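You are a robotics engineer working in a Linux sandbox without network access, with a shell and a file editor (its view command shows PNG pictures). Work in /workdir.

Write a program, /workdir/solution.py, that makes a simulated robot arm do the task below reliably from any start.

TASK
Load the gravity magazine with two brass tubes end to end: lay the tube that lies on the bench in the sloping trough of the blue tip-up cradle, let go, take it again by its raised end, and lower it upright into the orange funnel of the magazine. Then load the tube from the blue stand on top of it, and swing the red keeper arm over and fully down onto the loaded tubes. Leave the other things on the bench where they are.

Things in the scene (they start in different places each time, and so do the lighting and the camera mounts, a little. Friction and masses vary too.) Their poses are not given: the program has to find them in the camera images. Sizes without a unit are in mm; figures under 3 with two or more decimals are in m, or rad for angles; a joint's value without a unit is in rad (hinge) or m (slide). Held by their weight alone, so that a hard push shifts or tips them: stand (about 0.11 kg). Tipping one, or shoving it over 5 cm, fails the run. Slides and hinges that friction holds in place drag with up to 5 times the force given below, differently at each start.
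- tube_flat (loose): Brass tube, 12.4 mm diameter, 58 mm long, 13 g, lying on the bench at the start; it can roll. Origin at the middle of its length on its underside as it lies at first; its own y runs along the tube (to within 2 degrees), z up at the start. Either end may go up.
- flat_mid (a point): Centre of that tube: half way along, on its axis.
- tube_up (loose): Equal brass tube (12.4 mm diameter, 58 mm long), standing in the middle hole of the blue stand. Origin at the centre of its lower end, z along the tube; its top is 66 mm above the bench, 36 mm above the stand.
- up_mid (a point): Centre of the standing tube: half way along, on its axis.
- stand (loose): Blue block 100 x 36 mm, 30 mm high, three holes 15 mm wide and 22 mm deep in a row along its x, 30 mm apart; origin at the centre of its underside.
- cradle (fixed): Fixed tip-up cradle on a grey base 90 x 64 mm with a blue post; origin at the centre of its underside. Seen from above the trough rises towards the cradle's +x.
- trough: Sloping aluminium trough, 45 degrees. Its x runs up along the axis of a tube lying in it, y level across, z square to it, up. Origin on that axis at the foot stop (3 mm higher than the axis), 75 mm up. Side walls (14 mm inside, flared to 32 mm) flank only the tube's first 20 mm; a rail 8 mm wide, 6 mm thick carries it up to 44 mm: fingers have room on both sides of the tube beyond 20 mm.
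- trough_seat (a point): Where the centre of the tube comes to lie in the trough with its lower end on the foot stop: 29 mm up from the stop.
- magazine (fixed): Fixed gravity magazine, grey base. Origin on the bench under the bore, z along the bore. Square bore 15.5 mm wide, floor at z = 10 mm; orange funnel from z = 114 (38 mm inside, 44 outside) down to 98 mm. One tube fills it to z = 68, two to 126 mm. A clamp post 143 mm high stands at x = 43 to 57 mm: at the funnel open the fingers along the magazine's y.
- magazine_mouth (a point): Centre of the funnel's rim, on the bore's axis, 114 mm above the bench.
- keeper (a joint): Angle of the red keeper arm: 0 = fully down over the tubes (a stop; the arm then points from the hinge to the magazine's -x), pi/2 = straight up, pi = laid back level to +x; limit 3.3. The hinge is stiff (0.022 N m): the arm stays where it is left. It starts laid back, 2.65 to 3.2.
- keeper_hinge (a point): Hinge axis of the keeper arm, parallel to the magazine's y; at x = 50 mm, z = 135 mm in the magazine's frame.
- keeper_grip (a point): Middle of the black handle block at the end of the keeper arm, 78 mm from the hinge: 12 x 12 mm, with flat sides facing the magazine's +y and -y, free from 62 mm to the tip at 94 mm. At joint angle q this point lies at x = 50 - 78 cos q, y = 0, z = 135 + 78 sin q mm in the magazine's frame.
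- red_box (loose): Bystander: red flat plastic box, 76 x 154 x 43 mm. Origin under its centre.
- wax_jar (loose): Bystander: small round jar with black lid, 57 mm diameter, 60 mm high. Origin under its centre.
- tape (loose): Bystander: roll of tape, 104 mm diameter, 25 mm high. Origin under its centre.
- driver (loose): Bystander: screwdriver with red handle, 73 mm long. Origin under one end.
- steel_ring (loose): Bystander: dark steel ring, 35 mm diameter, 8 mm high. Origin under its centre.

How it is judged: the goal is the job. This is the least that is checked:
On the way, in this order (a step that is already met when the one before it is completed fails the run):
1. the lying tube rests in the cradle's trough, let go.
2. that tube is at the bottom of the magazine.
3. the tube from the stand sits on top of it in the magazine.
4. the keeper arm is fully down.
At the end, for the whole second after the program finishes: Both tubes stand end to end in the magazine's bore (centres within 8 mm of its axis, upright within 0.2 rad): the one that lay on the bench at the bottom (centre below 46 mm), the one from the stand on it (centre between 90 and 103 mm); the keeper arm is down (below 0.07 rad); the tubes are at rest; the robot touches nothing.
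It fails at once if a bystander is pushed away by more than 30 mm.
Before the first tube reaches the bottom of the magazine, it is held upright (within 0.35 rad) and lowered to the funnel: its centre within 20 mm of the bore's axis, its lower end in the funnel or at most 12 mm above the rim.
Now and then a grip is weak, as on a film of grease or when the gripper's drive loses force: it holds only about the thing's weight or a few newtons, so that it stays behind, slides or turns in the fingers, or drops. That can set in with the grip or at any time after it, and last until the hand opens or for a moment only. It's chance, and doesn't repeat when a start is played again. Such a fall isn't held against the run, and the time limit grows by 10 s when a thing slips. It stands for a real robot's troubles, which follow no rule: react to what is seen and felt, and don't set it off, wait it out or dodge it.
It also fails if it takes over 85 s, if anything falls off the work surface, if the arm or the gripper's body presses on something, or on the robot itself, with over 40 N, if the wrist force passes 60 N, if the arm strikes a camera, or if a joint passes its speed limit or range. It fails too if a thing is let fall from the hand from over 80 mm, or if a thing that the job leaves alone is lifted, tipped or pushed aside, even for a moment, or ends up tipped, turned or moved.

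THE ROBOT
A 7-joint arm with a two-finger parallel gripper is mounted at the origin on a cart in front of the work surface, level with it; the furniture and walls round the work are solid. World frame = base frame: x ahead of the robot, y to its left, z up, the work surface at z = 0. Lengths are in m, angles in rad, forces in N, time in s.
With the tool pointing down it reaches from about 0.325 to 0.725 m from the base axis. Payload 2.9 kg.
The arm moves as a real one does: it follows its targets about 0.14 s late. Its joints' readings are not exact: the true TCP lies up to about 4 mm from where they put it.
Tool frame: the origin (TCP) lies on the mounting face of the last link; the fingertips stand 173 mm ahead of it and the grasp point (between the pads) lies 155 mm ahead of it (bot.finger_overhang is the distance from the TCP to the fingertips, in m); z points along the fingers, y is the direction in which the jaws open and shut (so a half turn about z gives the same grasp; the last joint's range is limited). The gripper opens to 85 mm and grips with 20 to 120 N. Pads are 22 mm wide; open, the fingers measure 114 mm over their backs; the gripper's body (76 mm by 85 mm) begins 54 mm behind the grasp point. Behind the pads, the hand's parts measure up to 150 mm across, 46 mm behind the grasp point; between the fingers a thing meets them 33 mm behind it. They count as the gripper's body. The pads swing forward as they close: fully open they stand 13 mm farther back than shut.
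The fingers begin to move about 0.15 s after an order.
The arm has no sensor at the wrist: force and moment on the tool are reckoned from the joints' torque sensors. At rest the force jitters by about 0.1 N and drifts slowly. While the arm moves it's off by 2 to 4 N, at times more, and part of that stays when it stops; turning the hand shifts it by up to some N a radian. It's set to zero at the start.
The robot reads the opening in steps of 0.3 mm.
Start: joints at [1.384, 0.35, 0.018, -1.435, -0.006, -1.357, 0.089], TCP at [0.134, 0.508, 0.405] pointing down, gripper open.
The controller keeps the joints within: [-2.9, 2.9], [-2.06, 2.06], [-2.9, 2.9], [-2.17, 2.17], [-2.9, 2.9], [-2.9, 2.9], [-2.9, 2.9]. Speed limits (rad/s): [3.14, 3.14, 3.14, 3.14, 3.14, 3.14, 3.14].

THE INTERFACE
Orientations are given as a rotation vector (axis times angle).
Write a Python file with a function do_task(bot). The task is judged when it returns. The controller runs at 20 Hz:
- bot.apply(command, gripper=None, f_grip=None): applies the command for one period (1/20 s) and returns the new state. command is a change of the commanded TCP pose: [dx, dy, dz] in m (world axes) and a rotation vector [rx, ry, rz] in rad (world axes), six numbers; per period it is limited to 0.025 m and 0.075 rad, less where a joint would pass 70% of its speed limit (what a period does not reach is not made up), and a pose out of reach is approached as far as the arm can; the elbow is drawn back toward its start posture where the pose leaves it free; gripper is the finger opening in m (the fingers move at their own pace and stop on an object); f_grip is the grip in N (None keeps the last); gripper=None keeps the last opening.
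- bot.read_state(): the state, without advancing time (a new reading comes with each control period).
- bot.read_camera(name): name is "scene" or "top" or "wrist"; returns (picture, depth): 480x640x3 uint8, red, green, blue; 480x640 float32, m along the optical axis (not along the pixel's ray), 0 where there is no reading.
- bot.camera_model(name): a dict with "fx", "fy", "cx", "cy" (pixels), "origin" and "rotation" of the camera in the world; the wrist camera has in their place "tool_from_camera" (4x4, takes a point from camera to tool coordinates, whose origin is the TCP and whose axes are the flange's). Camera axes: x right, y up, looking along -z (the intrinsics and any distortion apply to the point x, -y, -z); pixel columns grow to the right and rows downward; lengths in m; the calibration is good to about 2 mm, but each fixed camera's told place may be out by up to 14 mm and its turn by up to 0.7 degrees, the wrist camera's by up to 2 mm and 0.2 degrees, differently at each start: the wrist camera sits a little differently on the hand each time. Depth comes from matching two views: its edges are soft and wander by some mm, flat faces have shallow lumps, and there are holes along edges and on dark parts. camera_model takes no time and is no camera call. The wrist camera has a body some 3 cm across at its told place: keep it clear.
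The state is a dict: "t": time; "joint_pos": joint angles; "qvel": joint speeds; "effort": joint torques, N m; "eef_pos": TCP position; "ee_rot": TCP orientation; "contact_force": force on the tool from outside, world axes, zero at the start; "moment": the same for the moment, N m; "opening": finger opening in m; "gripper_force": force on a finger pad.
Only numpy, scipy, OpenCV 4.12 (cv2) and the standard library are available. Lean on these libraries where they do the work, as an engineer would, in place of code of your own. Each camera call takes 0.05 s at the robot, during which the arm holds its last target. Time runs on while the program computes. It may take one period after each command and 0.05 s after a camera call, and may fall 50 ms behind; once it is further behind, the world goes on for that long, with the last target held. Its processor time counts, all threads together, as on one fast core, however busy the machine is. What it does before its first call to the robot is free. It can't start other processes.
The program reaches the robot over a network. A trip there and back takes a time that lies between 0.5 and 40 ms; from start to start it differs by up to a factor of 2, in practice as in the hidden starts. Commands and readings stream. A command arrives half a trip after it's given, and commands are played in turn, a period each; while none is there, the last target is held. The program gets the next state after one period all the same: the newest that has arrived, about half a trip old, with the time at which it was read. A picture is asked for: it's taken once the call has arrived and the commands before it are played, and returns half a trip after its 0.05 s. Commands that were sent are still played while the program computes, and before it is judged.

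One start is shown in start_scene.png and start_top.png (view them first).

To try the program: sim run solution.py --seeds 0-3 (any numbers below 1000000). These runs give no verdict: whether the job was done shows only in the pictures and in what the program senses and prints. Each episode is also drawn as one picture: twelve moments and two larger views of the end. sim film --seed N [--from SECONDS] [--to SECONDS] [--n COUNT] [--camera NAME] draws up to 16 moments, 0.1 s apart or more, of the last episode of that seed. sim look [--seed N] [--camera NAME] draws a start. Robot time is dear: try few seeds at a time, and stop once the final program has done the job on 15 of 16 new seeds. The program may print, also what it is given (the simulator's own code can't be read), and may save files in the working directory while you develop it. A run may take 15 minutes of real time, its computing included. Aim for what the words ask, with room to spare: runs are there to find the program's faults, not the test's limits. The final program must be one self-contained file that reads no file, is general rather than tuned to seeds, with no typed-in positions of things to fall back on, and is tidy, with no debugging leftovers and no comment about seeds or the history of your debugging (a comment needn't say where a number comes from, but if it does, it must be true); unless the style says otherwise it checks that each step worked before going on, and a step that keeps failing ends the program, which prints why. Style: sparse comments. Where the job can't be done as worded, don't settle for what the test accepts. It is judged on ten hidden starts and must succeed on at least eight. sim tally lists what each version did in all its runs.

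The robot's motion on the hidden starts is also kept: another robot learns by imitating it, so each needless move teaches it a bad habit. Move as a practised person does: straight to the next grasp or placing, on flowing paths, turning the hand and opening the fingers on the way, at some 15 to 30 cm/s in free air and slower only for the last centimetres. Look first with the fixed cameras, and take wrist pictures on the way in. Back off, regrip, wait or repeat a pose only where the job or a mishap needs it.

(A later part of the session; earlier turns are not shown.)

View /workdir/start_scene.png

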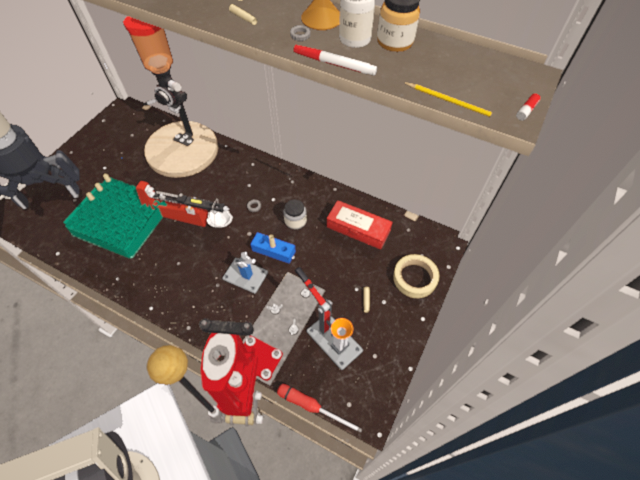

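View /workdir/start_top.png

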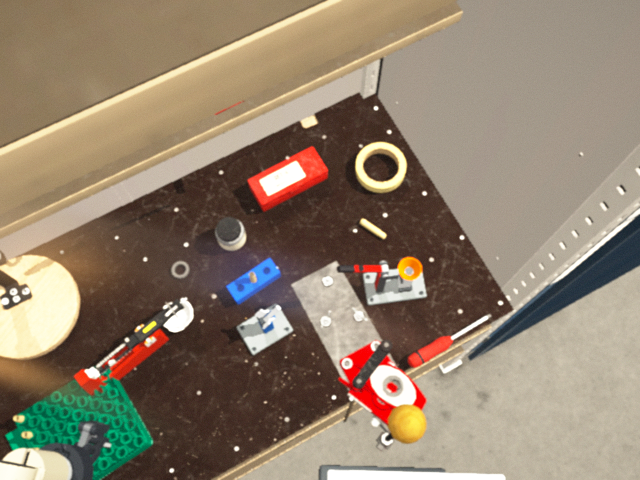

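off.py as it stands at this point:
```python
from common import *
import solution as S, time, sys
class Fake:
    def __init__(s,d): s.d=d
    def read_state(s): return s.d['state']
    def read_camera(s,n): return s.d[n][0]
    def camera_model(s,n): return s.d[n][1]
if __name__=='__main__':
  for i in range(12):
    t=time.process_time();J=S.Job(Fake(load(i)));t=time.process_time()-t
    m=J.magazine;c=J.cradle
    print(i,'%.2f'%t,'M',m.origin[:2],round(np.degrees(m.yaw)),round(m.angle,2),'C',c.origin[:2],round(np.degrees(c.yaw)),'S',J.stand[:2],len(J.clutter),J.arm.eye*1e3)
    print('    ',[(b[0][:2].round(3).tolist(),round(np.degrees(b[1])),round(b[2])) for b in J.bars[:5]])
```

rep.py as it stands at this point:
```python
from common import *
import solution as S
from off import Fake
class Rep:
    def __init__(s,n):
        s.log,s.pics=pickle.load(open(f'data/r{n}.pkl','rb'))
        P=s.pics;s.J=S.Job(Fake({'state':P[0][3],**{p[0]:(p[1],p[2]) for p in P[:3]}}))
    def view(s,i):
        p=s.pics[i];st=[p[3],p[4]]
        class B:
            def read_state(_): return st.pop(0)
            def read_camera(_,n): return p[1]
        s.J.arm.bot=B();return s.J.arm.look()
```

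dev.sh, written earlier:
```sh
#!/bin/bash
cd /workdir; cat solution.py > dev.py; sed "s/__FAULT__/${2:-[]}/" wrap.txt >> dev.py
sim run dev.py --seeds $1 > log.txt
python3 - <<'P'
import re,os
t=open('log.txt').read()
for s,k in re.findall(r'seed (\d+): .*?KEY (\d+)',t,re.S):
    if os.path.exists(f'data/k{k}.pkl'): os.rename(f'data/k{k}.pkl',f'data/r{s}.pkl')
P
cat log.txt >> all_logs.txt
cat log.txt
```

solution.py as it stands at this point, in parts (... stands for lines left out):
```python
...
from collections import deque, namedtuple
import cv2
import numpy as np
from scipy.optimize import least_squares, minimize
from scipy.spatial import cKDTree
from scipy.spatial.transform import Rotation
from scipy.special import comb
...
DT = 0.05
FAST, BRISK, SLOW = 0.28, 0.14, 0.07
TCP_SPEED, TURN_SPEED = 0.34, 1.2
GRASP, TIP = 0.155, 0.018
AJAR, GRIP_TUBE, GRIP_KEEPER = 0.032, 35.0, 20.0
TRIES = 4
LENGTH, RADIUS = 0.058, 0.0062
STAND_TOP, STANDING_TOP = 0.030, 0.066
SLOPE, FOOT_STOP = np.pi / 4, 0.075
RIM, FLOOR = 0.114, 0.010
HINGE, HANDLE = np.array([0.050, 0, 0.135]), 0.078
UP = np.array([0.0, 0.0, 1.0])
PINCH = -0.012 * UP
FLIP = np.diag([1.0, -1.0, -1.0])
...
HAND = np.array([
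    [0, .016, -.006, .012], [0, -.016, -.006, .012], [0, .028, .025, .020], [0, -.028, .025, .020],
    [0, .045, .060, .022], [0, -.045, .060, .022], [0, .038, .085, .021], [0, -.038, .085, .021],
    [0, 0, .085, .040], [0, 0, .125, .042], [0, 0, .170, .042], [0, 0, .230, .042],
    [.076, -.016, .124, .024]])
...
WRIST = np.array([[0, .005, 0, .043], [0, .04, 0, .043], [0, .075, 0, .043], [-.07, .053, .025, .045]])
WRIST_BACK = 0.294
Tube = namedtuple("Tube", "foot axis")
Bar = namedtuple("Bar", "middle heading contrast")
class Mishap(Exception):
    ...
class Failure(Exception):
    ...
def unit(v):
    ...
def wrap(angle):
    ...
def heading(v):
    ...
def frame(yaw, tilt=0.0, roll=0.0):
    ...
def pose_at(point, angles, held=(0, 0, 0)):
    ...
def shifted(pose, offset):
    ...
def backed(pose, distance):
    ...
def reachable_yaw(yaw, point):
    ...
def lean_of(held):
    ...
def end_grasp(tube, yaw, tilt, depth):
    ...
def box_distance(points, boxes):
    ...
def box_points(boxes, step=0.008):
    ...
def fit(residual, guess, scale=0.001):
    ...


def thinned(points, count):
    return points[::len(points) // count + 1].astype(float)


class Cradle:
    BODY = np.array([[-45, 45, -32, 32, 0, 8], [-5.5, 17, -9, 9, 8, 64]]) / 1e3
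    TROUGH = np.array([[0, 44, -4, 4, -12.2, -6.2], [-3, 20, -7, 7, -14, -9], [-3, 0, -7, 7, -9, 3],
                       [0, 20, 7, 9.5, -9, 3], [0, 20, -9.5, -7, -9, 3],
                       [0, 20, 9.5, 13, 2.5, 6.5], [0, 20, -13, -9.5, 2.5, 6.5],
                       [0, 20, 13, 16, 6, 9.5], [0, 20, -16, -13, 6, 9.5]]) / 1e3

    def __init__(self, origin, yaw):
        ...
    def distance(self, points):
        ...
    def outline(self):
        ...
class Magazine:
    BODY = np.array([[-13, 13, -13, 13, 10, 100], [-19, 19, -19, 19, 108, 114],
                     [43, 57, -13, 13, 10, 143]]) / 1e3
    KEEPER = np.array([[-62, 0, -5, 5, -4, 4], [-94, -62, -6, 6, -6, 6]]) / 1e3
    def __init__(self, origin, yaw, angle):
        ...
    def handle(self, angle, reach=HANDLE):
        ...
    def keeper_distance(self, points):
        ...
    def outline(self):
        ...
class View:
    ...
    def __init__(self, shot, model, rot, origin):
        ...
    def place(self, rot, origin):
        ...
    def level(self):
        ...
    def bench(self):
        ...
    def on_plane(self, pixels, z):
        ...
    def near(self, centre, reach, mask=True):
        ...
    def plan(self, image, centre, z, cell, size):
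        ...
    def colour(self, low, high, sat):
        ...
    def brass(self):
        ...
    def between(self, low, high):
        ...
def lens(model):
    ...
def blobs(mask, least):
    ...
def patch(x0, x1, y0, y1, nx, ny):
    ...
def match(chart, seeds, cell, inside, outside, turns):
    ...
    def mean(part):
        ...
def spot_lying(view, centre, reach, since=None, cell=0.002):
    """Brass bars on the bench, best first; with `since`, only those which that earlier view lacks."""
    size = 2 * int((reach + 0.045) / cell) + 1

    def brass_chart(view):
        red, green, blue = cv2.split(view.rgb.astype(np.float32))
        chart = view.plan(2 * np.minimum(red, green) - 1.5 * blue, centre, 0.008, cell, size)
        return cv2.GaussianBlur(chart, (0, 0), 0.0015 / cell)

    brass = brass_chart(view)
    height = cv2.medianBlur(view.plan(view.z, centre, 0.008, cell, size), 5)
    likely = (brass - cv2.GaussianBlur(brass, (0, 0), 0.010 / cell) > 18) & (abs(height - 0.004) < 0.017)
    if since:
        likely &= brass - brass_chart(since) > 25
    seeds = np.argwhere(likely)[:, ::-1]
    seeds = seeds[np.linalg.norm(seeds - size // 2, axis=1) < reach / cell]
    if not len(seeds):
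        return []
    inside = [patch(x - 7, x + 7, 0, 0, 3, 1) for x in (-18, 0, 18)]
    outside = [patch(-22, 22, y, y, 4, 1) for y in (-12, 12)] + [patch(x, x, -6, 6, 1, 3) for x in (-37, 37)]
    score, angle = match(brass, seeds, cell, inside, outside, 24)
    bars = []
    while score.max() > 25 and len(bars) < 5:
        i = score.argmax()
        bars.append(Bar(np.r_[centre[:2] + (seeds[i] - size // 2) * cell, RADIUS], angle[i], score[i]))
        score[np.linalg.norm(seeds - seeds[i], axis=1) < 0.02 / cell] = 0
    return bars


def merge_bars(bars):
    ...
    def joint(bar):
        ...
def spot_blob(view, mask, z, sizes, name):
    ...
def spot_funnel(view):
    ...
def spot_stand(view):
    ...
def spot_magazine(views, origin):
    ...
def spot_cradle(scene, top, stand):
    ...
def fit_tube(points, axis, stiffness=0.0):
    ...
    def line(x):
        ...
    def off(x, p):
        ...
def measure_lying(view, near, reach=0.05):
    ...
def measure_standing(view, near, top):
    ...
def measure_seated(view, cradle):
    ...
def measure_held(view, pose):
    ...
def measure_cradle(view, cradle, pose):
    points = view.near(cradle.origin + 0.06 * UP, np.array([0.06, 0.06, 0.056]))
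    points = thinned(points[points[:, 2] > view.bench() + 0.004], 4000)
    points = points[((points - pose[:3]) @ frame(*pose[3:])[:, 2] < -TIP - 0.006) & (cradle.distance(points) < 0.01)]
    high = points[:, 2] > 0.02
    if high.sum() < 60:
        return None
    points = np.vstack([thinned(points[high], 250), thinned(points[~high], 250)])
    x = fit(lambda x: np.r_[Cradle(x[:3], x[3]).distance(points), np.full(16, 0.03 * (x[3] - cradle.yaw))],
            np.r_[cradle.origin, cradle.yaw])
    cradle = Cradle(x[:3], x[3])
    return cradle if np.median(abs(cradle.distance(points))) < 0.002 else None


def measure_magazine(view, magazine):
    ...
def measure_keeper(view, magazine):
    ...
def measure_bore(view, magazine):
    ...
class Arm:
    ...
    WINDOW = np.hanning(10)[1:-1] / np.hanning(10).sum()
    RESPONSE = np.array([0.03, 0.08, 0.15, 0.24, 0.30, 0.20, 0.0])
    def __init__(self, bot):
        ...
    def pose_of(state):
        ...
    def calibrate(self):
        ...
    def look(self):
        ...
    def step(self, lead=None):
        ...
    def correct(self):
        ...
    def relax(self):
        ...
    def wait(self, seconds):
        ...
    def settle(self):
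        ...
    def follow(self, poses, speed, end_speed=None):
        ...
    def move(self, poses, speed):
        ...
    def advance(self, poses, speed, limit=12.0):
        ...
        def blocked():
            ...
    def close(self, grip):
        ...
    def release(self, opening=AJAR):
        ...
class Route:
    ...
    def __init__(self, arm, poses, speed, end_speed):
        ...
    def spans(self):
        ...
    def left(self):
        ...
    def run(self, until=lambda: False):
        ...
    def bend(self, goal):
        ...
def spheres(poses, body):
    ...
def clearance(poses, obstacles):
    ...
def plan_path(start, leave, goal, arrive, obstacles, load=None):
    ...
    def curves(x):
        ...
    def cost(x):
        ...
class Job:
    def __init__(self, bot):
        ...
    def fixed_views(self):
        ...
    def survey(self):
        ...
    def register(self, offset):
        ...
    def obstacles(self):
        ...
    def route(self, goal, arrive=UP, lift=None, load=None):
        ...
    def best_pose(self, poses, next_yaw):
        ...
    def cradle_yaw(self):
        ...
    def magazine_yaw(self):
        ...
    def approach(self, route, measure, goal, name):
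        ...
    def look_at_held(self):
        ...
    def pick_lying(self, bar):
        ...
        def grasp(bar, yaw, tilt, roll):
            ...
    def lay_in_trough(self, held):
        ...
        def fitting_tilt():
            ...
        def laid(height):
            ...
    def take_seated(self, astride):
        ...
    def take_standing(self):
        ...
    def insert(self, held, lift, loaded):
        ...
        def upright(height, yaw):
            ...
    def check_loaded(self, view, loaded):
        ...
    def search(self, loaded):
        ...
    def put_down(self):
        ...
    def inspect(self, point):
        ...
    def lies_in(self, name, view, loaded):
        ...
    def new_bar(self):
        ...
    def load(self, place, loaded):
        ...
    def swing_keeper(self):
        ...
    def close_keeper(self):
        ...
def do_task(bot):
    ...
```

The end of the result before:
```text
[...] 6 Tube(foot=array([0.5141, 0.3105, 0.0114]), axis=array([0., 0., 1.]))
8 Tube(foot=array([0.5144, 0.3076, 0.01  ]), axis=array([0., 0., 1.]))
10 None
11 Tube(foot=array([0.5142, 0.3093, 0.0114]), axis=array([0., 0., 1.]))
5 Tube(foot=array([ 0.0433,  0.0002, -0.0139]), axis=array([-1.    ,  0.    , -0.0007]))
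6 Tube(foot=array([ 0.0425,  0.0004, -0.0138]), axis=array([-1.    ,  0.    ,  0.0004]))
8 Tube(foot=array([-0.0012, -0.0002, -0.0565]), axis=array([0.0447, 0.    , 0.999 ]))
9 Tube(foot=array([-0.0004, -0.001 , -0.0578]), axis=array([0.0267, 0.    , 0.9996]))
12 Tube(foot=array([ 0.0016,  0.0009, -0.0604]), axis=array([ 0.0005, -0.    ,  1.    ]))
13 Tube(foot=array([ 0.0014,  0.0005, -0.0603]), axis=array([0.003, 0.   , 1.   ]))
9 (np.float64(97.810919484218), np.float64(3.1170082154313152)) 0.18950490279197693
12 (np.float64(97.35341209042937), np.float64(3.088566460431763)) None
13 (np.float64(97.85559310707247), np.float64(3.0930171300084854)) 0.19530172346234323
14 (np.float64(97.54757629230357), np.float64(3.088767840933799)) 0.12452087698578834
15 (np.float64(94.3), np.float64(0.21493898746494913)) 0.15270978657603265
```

```bash
cd /workdir; cat > ed.py <<'E'
class Ed:
    def __init__(s): s.s=open('solution.py').read()
    def rep(s,a,b):
        assert s.s.count(a)==1,(s.s.count(a),a); s.s=s.s.replace(a,b)
    def between(s,a,b,new):
        i=s.s.index(a);j=s.s.index(b,i) if b else len(s.s); s.s=s.s[:i]+new+s.s[j:]
    def save(s): open('solution.py','w').write(s.s)
E
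python3 - <<'E'
from ed import Ed
e=Ed()
e.rep('''    points = view.near(cradle.origin + 0.06 * UP, np.array([0.06, 0.06, 0.056]))
    points = thinned(points[points[:, 2] > view.bench() + 0.004], 4000)
''','''    cradle = Cradle(np.r_[cradle.origin[:2], view.bench()], cradle.yaw)
    points = thinned(view.near(cradle.origin + 0.06 * UP, np.array([0.06, 0.06, 0.055])), 4000)
''')
e.rep("[-45, 45, -32, 32, 0, 8]","[-45, 45, -32, 32, -8, 8]")
e.rep('''    bars = []
    while score''','''    tall = cv2.dilate(height, np.ones((9, 9), np.uint8)) > 0.017
    score[tall[seeds[:, 1], seeds[:, 0]]] *= 0.5
    bars = []
    while score''')
e.save()
E
python3 off.py | grep '\[(' ; python3 - <<'E'
from rep import *
r=Rep(0)
v=r.view(10)[0];top=.066+v.bench()
for px in S.blobs(v.brass()&v.between(top-.07,top+.03),50):
    sh=v.on_plane(px,top);h=v.z[px[:,1],px[:,0]]
    if np.linalg.norm(sh.mean(0)[:2]-[.513,.309])<.03: print(len(px),np.ptp(sh,axis=0),np.percentile(h,[50,90,97,100]),top)
E
./dev.sh 0-3
```

```text
     [([0.626, 0.083], 75, 125), ([0.624, 0.085], 75, 118), ([0.41, -0.093], 120, 43), ([0.416, -0.093], 120, 42), ([0.73, 0.033], 112, 84)]
     [([0.579, 0.08], 52, 176), ([0.585, 0.084], 60, 115), ([0.419, -0.08], 128, 58), ([0.421, -0.09], 128, 53), ([0.737, 0.024], 165, 57)]
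     [([0.62, 0.095], 45, 162), ([0.622, 0.099], 45, 125), ([0.466, 0.017], 105, 45), ([0.466, 0.017], 105, 40), ([0.732, 0.075], 15, 44)]
     [([0.593, 0.1], 60, 139), ([0.591, 0.098], 60, 114), ([0.421, -0.082], 128, 49), ([0.425, -0.084], 128, 47), ([0.739, 0.108], 15, 47)]
     [([0.62, 0.116], 105, 128), ([0.616, 0.11], 105, 87), ([0.42, -0.084], 128, 49), ([0.418, -0.09], 128, 44), ([0.434, -0.102], 128, 42)]
     [([0.611, 0.098], 52, 126), ([0.611, 0.096], 45, 111), ([0.429, -0.082], 128, 47), ([0.427, -0.088], 128, 45), ([0.443, -0.108], 128, 43)]
     [([0.595, 0.089], 150, 128), ([0.595, 0.087], 142, 97), ([0.735, 0.109], 38, 45), ([0.771, 0.033], 15, 43), ([0.427, -0.117], 120, 39)]
     [([0.617, 0.106], 165, 141), ([0.617, 0.106], 165, 129), ([0.745, 0.096], 15, 47), ([0.747, 0.09], 15, 34), ([0.407, -0.112], 120, 43)]
     [([0.591, 0.089], 120, 140), ([0.589, 0.091], 120, 115), ([0.731, 0.067], 60, 44), ([0.771, 0.091], 0, 40), ([0.425, -0.119], 120, 40)]
     [([0.58, 0.105], 105, 152), ([0.584, 0.105], 112, 129), ([0.418, -0.085], 128, 41), ([0.414, -0.087], 128, 40), ([0.736, 0.081], 60, 47)]
     [([0.584, 0.096], 158, 181), ([0.586, 0.098], 150, 126), ([0.742, 0.09], 15, 50), ([0.748, 0.098], 15, 42), ([0.768, 0.01], 15, 56)]
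     [([0.576, 0.058], 90, 144), ([0.578, 0.06], 90, 135), ([0.75, 0.076], 165, 56), ([0.422, -0.11], 120, 60), ([0.422, -0.114], 120, 57)]
921 [0.0145 0.0114 0.    ] [0.0454 0.06   0.0622 0.064 ] 0.06946902990713716
88 [0.0038 0.0051 0.    ] [0.0036 0.0044 0.0045 0.0047] 0.06946902990713716
seed 0: ran (29.73 s, 0.19 s of it while the program computed)
  peaks (forces smoothed over 0.04 s; joint_speed as a share of its limit): {'wrist_N': 21.36, 'joint_speed': 0.47}
  printed:
     0.26 pick_lying
       2.62 p3 lying: None
       3.12 p4 lying: [619.1  89.6   9.9] 80.8 c128
       3.12- 3.88 advance True err [0.4 2.5 2.9] dF [-1.8  0.7  1.2] trim [-1.9 -0.9 -0.8] open 32.1
       3.88- 4.28 close None err [ 0.5 -3.2 -0. ] dF [0.  2.3 2.3] trim [-1.8 -1.9 -0.8] open 10.5
     4.28 lay_in_trough
       5.58 p5 held: Tube [ 42.4   0.2 -12.7] [-100.     0.     0.1]
       5.58 p5 cradle: Cr [412.1 297.4   3.3] -59.9
       6.09 p6 held: Tube [ 41.6   1.6 -15.6] [-97.6  -0.   21.8]
       6.09 p6 cradle: Cr [411.6 297.4   3.5] -59.8
       6.09- 6.79 advance True err [-0.1  1.4  2.4] dF [-2.   0.3  0.7] trim [-1.6  0.2 -1. ] open 10.5
       6.79- 7.04 release None err [ 2.5 -2.5  0.3] dF [-0.5  0.3 -0.3] trim [-2.7  1.2 -1.4] open 22.7
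     7.04 take_seated
       8.11 p7 seated: Tube [414.3 298.   77.4] [ 35.6 -61.1  70.7]
       9.01- 9.41 close None err [-1.6  1.7  0.5] dF [-1.6 -0.8  0. ] trim [-1.7  2.4  0.3] open 10.8
     9.41 insert
      11.32 p8 held: Tube [ -2.2   1.8 -55.2] [ -0.  -0. 100.]
      11.32 p8 magazine: Mag [514.   -8.7   3.2] 94.3 q=3.142
      11.32-12.27 advance True err [-0.6 -1.3  3.7] dF [1.  1.1 0. ] trim [-1.9  0.9 -0.1] open 10.8
      12.27-12.52 release None err [-0.1 -0.9  0.9] dF [0.1 0.1 0.6] trim [-1.7  1.8 -0.4] open 22.7
      12.83 p9 bore: None
      12.83 p9 keeper: Mag [514.   -8.7   3.2] 98.0 q=3.085
    12.83 take_standing
      13.99 p10 standing: None
      14.50 p11 standing: Tube [514.2 309.1  11.4] [  0.   0. 100.]
      14.50-15.25 advance True err [ 1.2 -0.7  3.2] dF [ 0.6 -1.9  0.4] trim [-2.7 -1.  -1.1] open 32.1
      15.25-15.65 close None err [-0.4 -1.2 -0.1] dF [ 0.9 -1.1  0.7] trim [-2.9 -0.1 -1.2] open 10.5
    15.65 insert
      17.66 p12 held: Tube [  2.1  -0.9 -59. ] [ -0.2   0.  100. ]
      17.66 p12 magazine: Mag [514.   -9.2   3.3] 98.0 q=3.085
      17.66-18.71 advance True err [-0.1 -0.5  1.6] dF [1.  0.5 2.2] trim [-1.5  0.8 -1. ] open 10.5
      18.71-18.96 release None err [ 0.2  0.1 -0.4] dF [ 0.2 -0.6  0.1] trim [-1.6  0.8 -0.8] open 22.7
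      19.27 p13 bore: 0.12395914518274367
      19.27 p13 keeper: Mag [514.   -9.2   3.3] 97.9 q=3.088
    19.27 close_keeper
    19.27 swing_keeper
      20.13 p14 keeper: Mag [514.   -9.2   3.3] 97.7 q=3.088
      20.13-20.98 advance True err [-0.2 -1.7  1.8] dF [ 0.1 -1.7  0.8] trim [-2.2  0.4 -1.4] open 32.1
      20.98-21.38 close None err [ 0.5  0.1 -0.6] dF [ 0.4  0.3 -0.3] trim [-2.   0.9 -1.2] open 11.4
      22.79 p15 keeper: Mag [514.   -9.2   3.3] 97.7 q=1.074
      22.79-23.64 advance True err [ 0.2 -1.6  3. ] dF [ 1.9 -2.4 -5.7] trim [-2.   0.9 -1.2] open 11.4
      23.79-24.04 release None err [-1.9  0.1 -1.6] dF [-2.7  3.1 -6.4] trim [-2.   0.9 -1.2] open 23.6
      24.81 p16 keeper: Mag [514.   -9.2   3.3] 97.7 q=0.068
    24.81 swing_keeper
      25.47 p17 keeper: Mag [514.   -9.2   3.3] 97.7 q=0.061
      25.47-26.32 advance True err [-0.4 -1.9  2.5] dF [-0.8  0.1  0.1] trim [-2.1 -0.7 -0.7] open 32.1
      26.32-26.72 close None err [ 0.7 -2.2  0. ] dF [ 0.2 -0.5 -1. ] trim [-1.9  0.5 -0.7] open 11.4
      26.82 p18 keeper: Mag [514.   -9.2   3.3] 97.7 q=0.061
      26.82-27.27 advance True err [ 0.1 -0.1  3.7] dF [ 0.2  1.  14.3] trim [-1.9  0.5 -0.7] open 11.4
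      27.43-27.68 release None err [-0.8  0.6 -1.9] dF [  0.3  -0.3 -19.6] trim [-1.9  0.5 -0.7] open 23.6
      28.43 p19 keeper: Mag [514.   -9.2   3.3] 97.7 q=0.007
    Both tubes are loaded and the keeper is down.
    KEY 34297
seed 1: ran (28.82 s, 0.25 s of it while the program computed)
  peaks (forces smoothed over 0.04 s; joint_speed as a share of its limit): {'wrist_N': 18.91, 'joint_speed': 0.44}
  printed:
     0.26 pick_lying
       2.47 p3 lying: [583.3  81.9   9.3] 57.6 c92
       2.97 p4 lying: None
       2.97- 3.72 advance True err [0.5 0.1 2.4] dF [ 2.3  0.6 -1.1] trim [-2.6  0.6 -1.3] open 32.1
       3.72- 4.12 close None err [ 0.3 -1.2 -0.6] dF [-1.3  0.5 11. ] trim [-2.4  0.8 -1.2] open 10.5
     4.12 lay_in_trough
       5.42 p5 held: Tube [41.   1.1 -1.5] [-100.    -0.    -0.6]
       5.42 p5 cradle: Cr [387.2 308.9   3.5] -58.4
       5.97 p6 held: Tube [ 44.5   0.3 -15.7] [-96.2  -0.   27.4]
       5.97 p6 cradle: Cr [387.8 307.6   3.2] -58.3
       5.97- 6.67 advance True err [-0.   0.9  2.5] dF [1.6 2.  0.1] trim [-2.   0.8 -0.4] open 10.5
       6.67- 6.92 release None err [ 2. -1.  1.] dF [ 0.8 -0.1 -0.3] trim [-3.3  1.9 -1.2] open 23.9
     6.92 take_seated
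       7.98 p7 seated: Tube [386.1 306.   77. ] [ 37.1 -60.2  70.7]
       8.88- 9.28 close None err [-0.3  1.7  0.4] dF [ 0.  -0.2 -0.8] trim [-1.9  2.1  0.3] open 10.8
     9.28 insert
      11.13 p8 held: Tube [ -1.9   0.2 -55.4] [  0.3   0.  100. ]
      11.13 p8 magazine: Mag [508.4  21.2   3. ] 117.9 q=3.070
      11.13-12.08 advance True err [-0.1 -0.5  3.9] dF [-0.2 -1.2  1.8] trim [-1.8  0.9  0.8] open 10.8
      12.08-12.33 release None err [0.1 0.3 1.5] dF [-0.1 -0.1  0.6] trim [-1.8  1.   0.1] open 24.1
      12.64 p9 bore: None
      12.64 p9 keeper: Mag [508.4  21.2   3. ] 118.9 q=2.823
    12.64 take_standing
      13.64 p10 standing: None
      14.14 p11 standing: Tube [487.  307.6  11.2] [  0.   0. 100.]
      14.14-14.89 advance True err [ 0.4 -1.4  2.7] dF [ 1.1 -0.1  0.1] trim [-2.7 -0.9 -0.9] open 32.1
      14.89-15.29 close None err [-1.  -0.8 -0.2] dF [ 0.4 -1.3  1.7] trim [-2.8  0.1 -0.9] open 10.5
    15.29 insert
      17.15 p12 held: Tube [  0.5  -0.8 -59.1] [ -0.6   0.  100. ]
      17.15 p12 magazine: Mag [509.2  21.1   3.1] 118.9 q=2.823
      17.15-18.15 advance True err [-0.3 -0.3  2.9] dF [-0.1 -1.5  0.2] trim [-1.6  0.5 -0.8] open 10.5
      18.15-18.40 release None err [0.1 0.9 0. ] dF [-0.2 -1.   0.6] trim [-1.5  0.3 -0.8] open 23.9
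      18.70 p13 bore: 0.12376715778373182
      18.70 p13 keeper: Mag [509.2  21.1   3.1] 119.0 q=2.828
    18.70 close_keeper
    18.70 swing_keeper
      19.56 p14 keeper: Mag [509.2  21.1   3.1] 119.3 q=2.821
      19.56-20.41 advance True err [ 0.3 -1.6  1.8] dF [-0.2  0.2 -0.4] trim [-1.9  0.2 -1.1] open 32.1
      20.41-20.76 close None err [ 0.5  0.5 -0.3] dF [-0.9 -1.2  0.9] trim [-1.9  0.6 -1. ] open 11.4
      22.06 p15 keeper: Mag [509.2  21.1   3.1] 119.3 q=0.980
      22.06-22.91 advance True err [ 0.3 -0.3  2.7] dF [-0.4 -1.9 -2. ] trim [-1.9  0.6 -1. ] open 11.4
      23.06-23.26 release None err [-1.4  0.  -1.4] dF [-3.9  0.1 -5.8] trim [-1.9  0.6 -1. ] open 17.3
      24.02 p16 keeper: Mag [509.2  21.1   3.1] 119.3 q=0.048
    24.02 swing_keeper
      24.67 p17 keeper: Mag [509.2  21.1   3.1] 119.3 q=0.040
      24.67-25.52 advance True err [-0.5 -1.1  2.3] dF [ 0.  -0.2 -0.8] trim [-1.8  1.1 -0.7] open 32.1
      25.52-25.87 close None err [ 0.2 -0.1  0.2] dF [ 0.1 -0.3  0.2] trim [-1.7  1.5 -0.7] open 11.4
      25.98 p18 keeper: Mag [509.2  21.1   3.1] 119.3 q=0.037
      25.98-26.38 advance True err [ 0.1 -0.   3.7] dF [ 0.9 -1.9 11.5] trim [-1.7  1.5 -0.7] open 11.4
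      26.52-26.73 release None err [-0.3  1.1 -1.8] dF [  2.4   0.2 -20. ] trim [-1.7  1.5 -0.7] open 17.3
      27.48 p19 keeper: Mag [509.2  21.1   3.1] 119.3 q=0.010
    Both tubes are loaded and the keeper is down.
    KEY 33117
seed 2: stopped at 15.90 s: the arm or the gripper's body pressed on something with over 40 N (arm upper on lever_press_c10) (15.9 s, 0.23 s of it while the program computed)
  peaks (forces smoothed over 0.04 s; joint_speed as a share of its limit): {'wrist_N': 44.9, 'joint_speed': 0.69}
  printed:
     0.27 pick_lying
       2.53 p3 lying: None
       3.04 p4 lying: [625.1  96.8   9.3] 45.4 c100
       3.04- 3.79 advance True err [2.5 0.8 2.9] dF [1.  0.6 1.8] trim [-2.2  0.9 -1.4] open 32.1
       3.79- 4.19 close None err [ 1.1 -2.8 -0.5] dF [-0.1  0.3 14.9] trim [-2.7  0.8 -1.3] open 10.8
     4.19 lay_in_trough
       5.45 p5 held: Tube [ 41.2   0.2 -12.1] [-100.    -0.    -1.1]
       5.45 p5 cradle: Cr [404.1 279.    2.2] -64.3
       6.02 p6 held: None
       6.02 MISHAP the tube is not in the fingers
    Tube 1: the tube is not in the fingers.
     6.02 search
     6.32 put_down
       6.38 p7 held: None
       6.38- 6.62 release None err [-0.4  1.5  0.6] dF [-1.4  0.5  0.3] trim [-2.   0.8 -0.8] open 22.7
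       7.43 p8 seated: None
       7.43 p8 lying: [427.6 284.1   9.3] 112.9 c76
     7.43 pick_lying
       8.51 p9 lying: [398.4 292.4  13.8] 21.1 c73
      10.02 p10 lying: None
      10.02-10.52 advance False err [ 1.6 -3.1 -1.7] dF [-11.5   1.7  -9.3] trim [-0.8  1.1 -0.4] open 32.1
      11.02 MISHAP the fingers closed to 0 mm
    Tube 1: the fingers closed to 0 mm.
    11.02 search
      11.32-11.62 release None err [5.6 3.8 4.5] dF [ 1.5 13.  -7.7] trim [-5.1  4.7 -3.8] open 19.6
      12.43 p11 seated: None
      12.43 p11 lying: None
    12.53 pick_lying
      15.11 p14 lying: [710.8  65.6  16.8] 41.8 c42
      15.47 p15 lying: None
seed 3: ran (29.16 s, 0.19 s of it while the program computed)
  peaks (forces smoothed over 0.04 s; joint_speed as a share of its limit): {'wrist_N': 25.09, 'joint_speed': 0.44}
  printed:
     0.26 pick_lying
       2.42 p3 lying: [591.   94.7   9.3] 61.3 c128
       2.93 p4 lying: None
       2.93- 3.68 advance True err [1.2 0.4 3.1] dF [-0.5 -0.2  0.1] trim [-2.6  0.8 -1.1] open 32.1
       3.68- 4.08 close None err [ 0.3 -1.2 -0.6] dF [-0.7  1.1 10.1] trim [-2.6  0.8 -1.1] open 10.5
     4.08 lay_in_trough
       5.35 p5 held: Tube [ 41.   -0.1 -12. ] [-100.    0.    2.]
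       5.35 p5 cradle: Cr [386.4 292.1   3.7] -53.7
       5.86 p6 held: Tube [ 44.2   0.8 -16. ] [-94.   -0.   34.2]
       5.91 p6 cradle: Cr [388.3 292.1   3.1] -53.5
       5.91- 6.66 advance True err [-0.6  1.2  2.9] dF [-1.8  3.5  2.2] trim [-1.9  0.5  0.2] open 10.5
       6.66- 6.91 release None err [ 2.5 -2.3  1.5] dF [-0.5 -1.  -0.6] trim [-3.   1.7 -0.7] open 22.7
     6.91 take_seated
       7.92 p7 seated: Tube [387.4 291.   77. ] [ 42.1 -56.8  70.7]
       8.87- 9.27 close None err [-0.2  1.9  0.7] dF [-0.5  0.   0.3] trim [-1.7  2.   0.4] open 10.8
     9.27 insert
      11.18 p8 held: Tube [ -2.7  -0.  -55.6] [  1.1   0.  100. ]
      11.18 p8 magazine: Mag [489.4 -11.    2.4] 108.7 q=2.933
      11.18-12.13 advance True err [-0.5 -1.2  4.2] dF [ 0.2 -0.  -0.9] trim [-2.   0.6  0.8] open 11.4
      12.13-12.38 release None err [-0.4 -0.9  1.5] dF [-0.5 -0.5  0.8] trim [-1.6  1.4  0.1] open 23.6
      12.70 p9 bore: None
      12.70 p9 keeper: Mag [489.4 -11.    2.4] 111.0 q=2.690
    12.70 take_standing
      13.76 p10 standing: None
      14.27 p11 standing: Tube [489.8 296.4  11.3] [  0.   0. 100.]
      14.27-15.02 advance True err [ 2.4 -0.4  3.8] dF [-0.5  0.1  0.5] trim [-2.4 -0.9 -1.4] open 32.1
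      15.02-15.42 close None err [-0.8 -0.6 -0.4] dF [ 1.3 -0.9  1.2] trim [-3.1 -0.2 -1.4] open 10.5
    15.42 insert
      17.38 p12 held: Tube [  0.9  -1.3 -59.1] [  0.3   0.  100. ]
      17.38 p12 magazine: Mag [489.5 -11.2   2.5] 111.0 q=2.690
      17.38-18.38 advance True err [-0.1  0.6  2.6] dF [ 2.7 -2.4  0.5] trim [-1.7  0.9 -1.4] open 10.5
      18.38-18.63 release None err [ 0.1  0.5 -0.7] dF [-0.2 -0.2 -0.6] trim [-1.7  0.5 -1.1] open 22.7
      18.95 p13 bore: 0.12454973952844739
      18.95 p13 keeper: Mag [489.5 -11.2   2.5] 111.0 q=2.690
    18.95 close_keeper
    18.95 swing_keeper
      19.76 p14 keeper: Mag [489.5 -11.2   2.5] 110.6 q=2.693
      19.76-20.61 advance True err [ 0.1 -1.6  2. ] dF [-0.3 -0.7  0.4] trim [-2.   0.4 -1.3] open 32.1
      20.61-21.01 close None err [ 0.1  0.4 -0.5] dF [-0.3 -0.2 -0.4] trim [-2.   0.8 -1.1] open 11.4
      22.22 p15 keeper: Mag [489.5 -11.2   2.5] 110.6 q=1.078
      22.22-23.02 advance True err [ 0.4 -0.4  5.1] dF [ 2.7 -1.  -4.7] trim [-2.   0.8 -1.1] open 11.4
      23.17-23.42 release None err [-1.3  0.1 -1.7] dF [-2.1 -0.1 -5.3] trim [-2.   0.8 -1.1] open 23.6
      24.18 p16 keeper: Mag [489.5 -11.2   2.5] 110.6 q=0.061
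    24.18 swing_keeper
      24.84 p17 keeper: Mag [489.5 -11.2   2.5] 110.6 q=0.055
      24.84-25.69 advance True err [-0.5 -1.2  2.5] dF [0.3 0.1 0.8] trim [-2.  -0.5 -0.7] open 32.1
      25.69-26.09 close None err [ 0.7 -0.5 -0.1] dF [-0.6  1.  -0.3] trim [-1.8  0.3 -0.7] open 11.4
      26.20 p18 keeper: Mag [489.5 -11.2   2.5] 110.6 q=0.062
      26.20-26.65 advance True err [ 0.1 -0.   4.5] dF [-0.3  0.9 17.6] trim [-1.8  0.3 -0.7] open 11.4
      26.80-27.05 release None err [-0.7  0.7 -1.7] dF [  3.5  -0.5 -24.3] trim [-1.8  0.3 -0.7] open 23.6
      27.81 p19 keeper: Mag [489.5 -11.2   2.5] 110.6 q=0.016
    Both tubes are loaded and the keeper is down.
    KEY 09162
seed 0 drawn, picture: /workdir/pics/film_30_0.png
seed 1 drawn, picture: /workdir/pics/film_30_1.png
seed 2 drawn, picture: /workdir/pics/film_30_2.png
seed 3 drawn, picture: /workdir/pics/film_30_3.png
4 run
```

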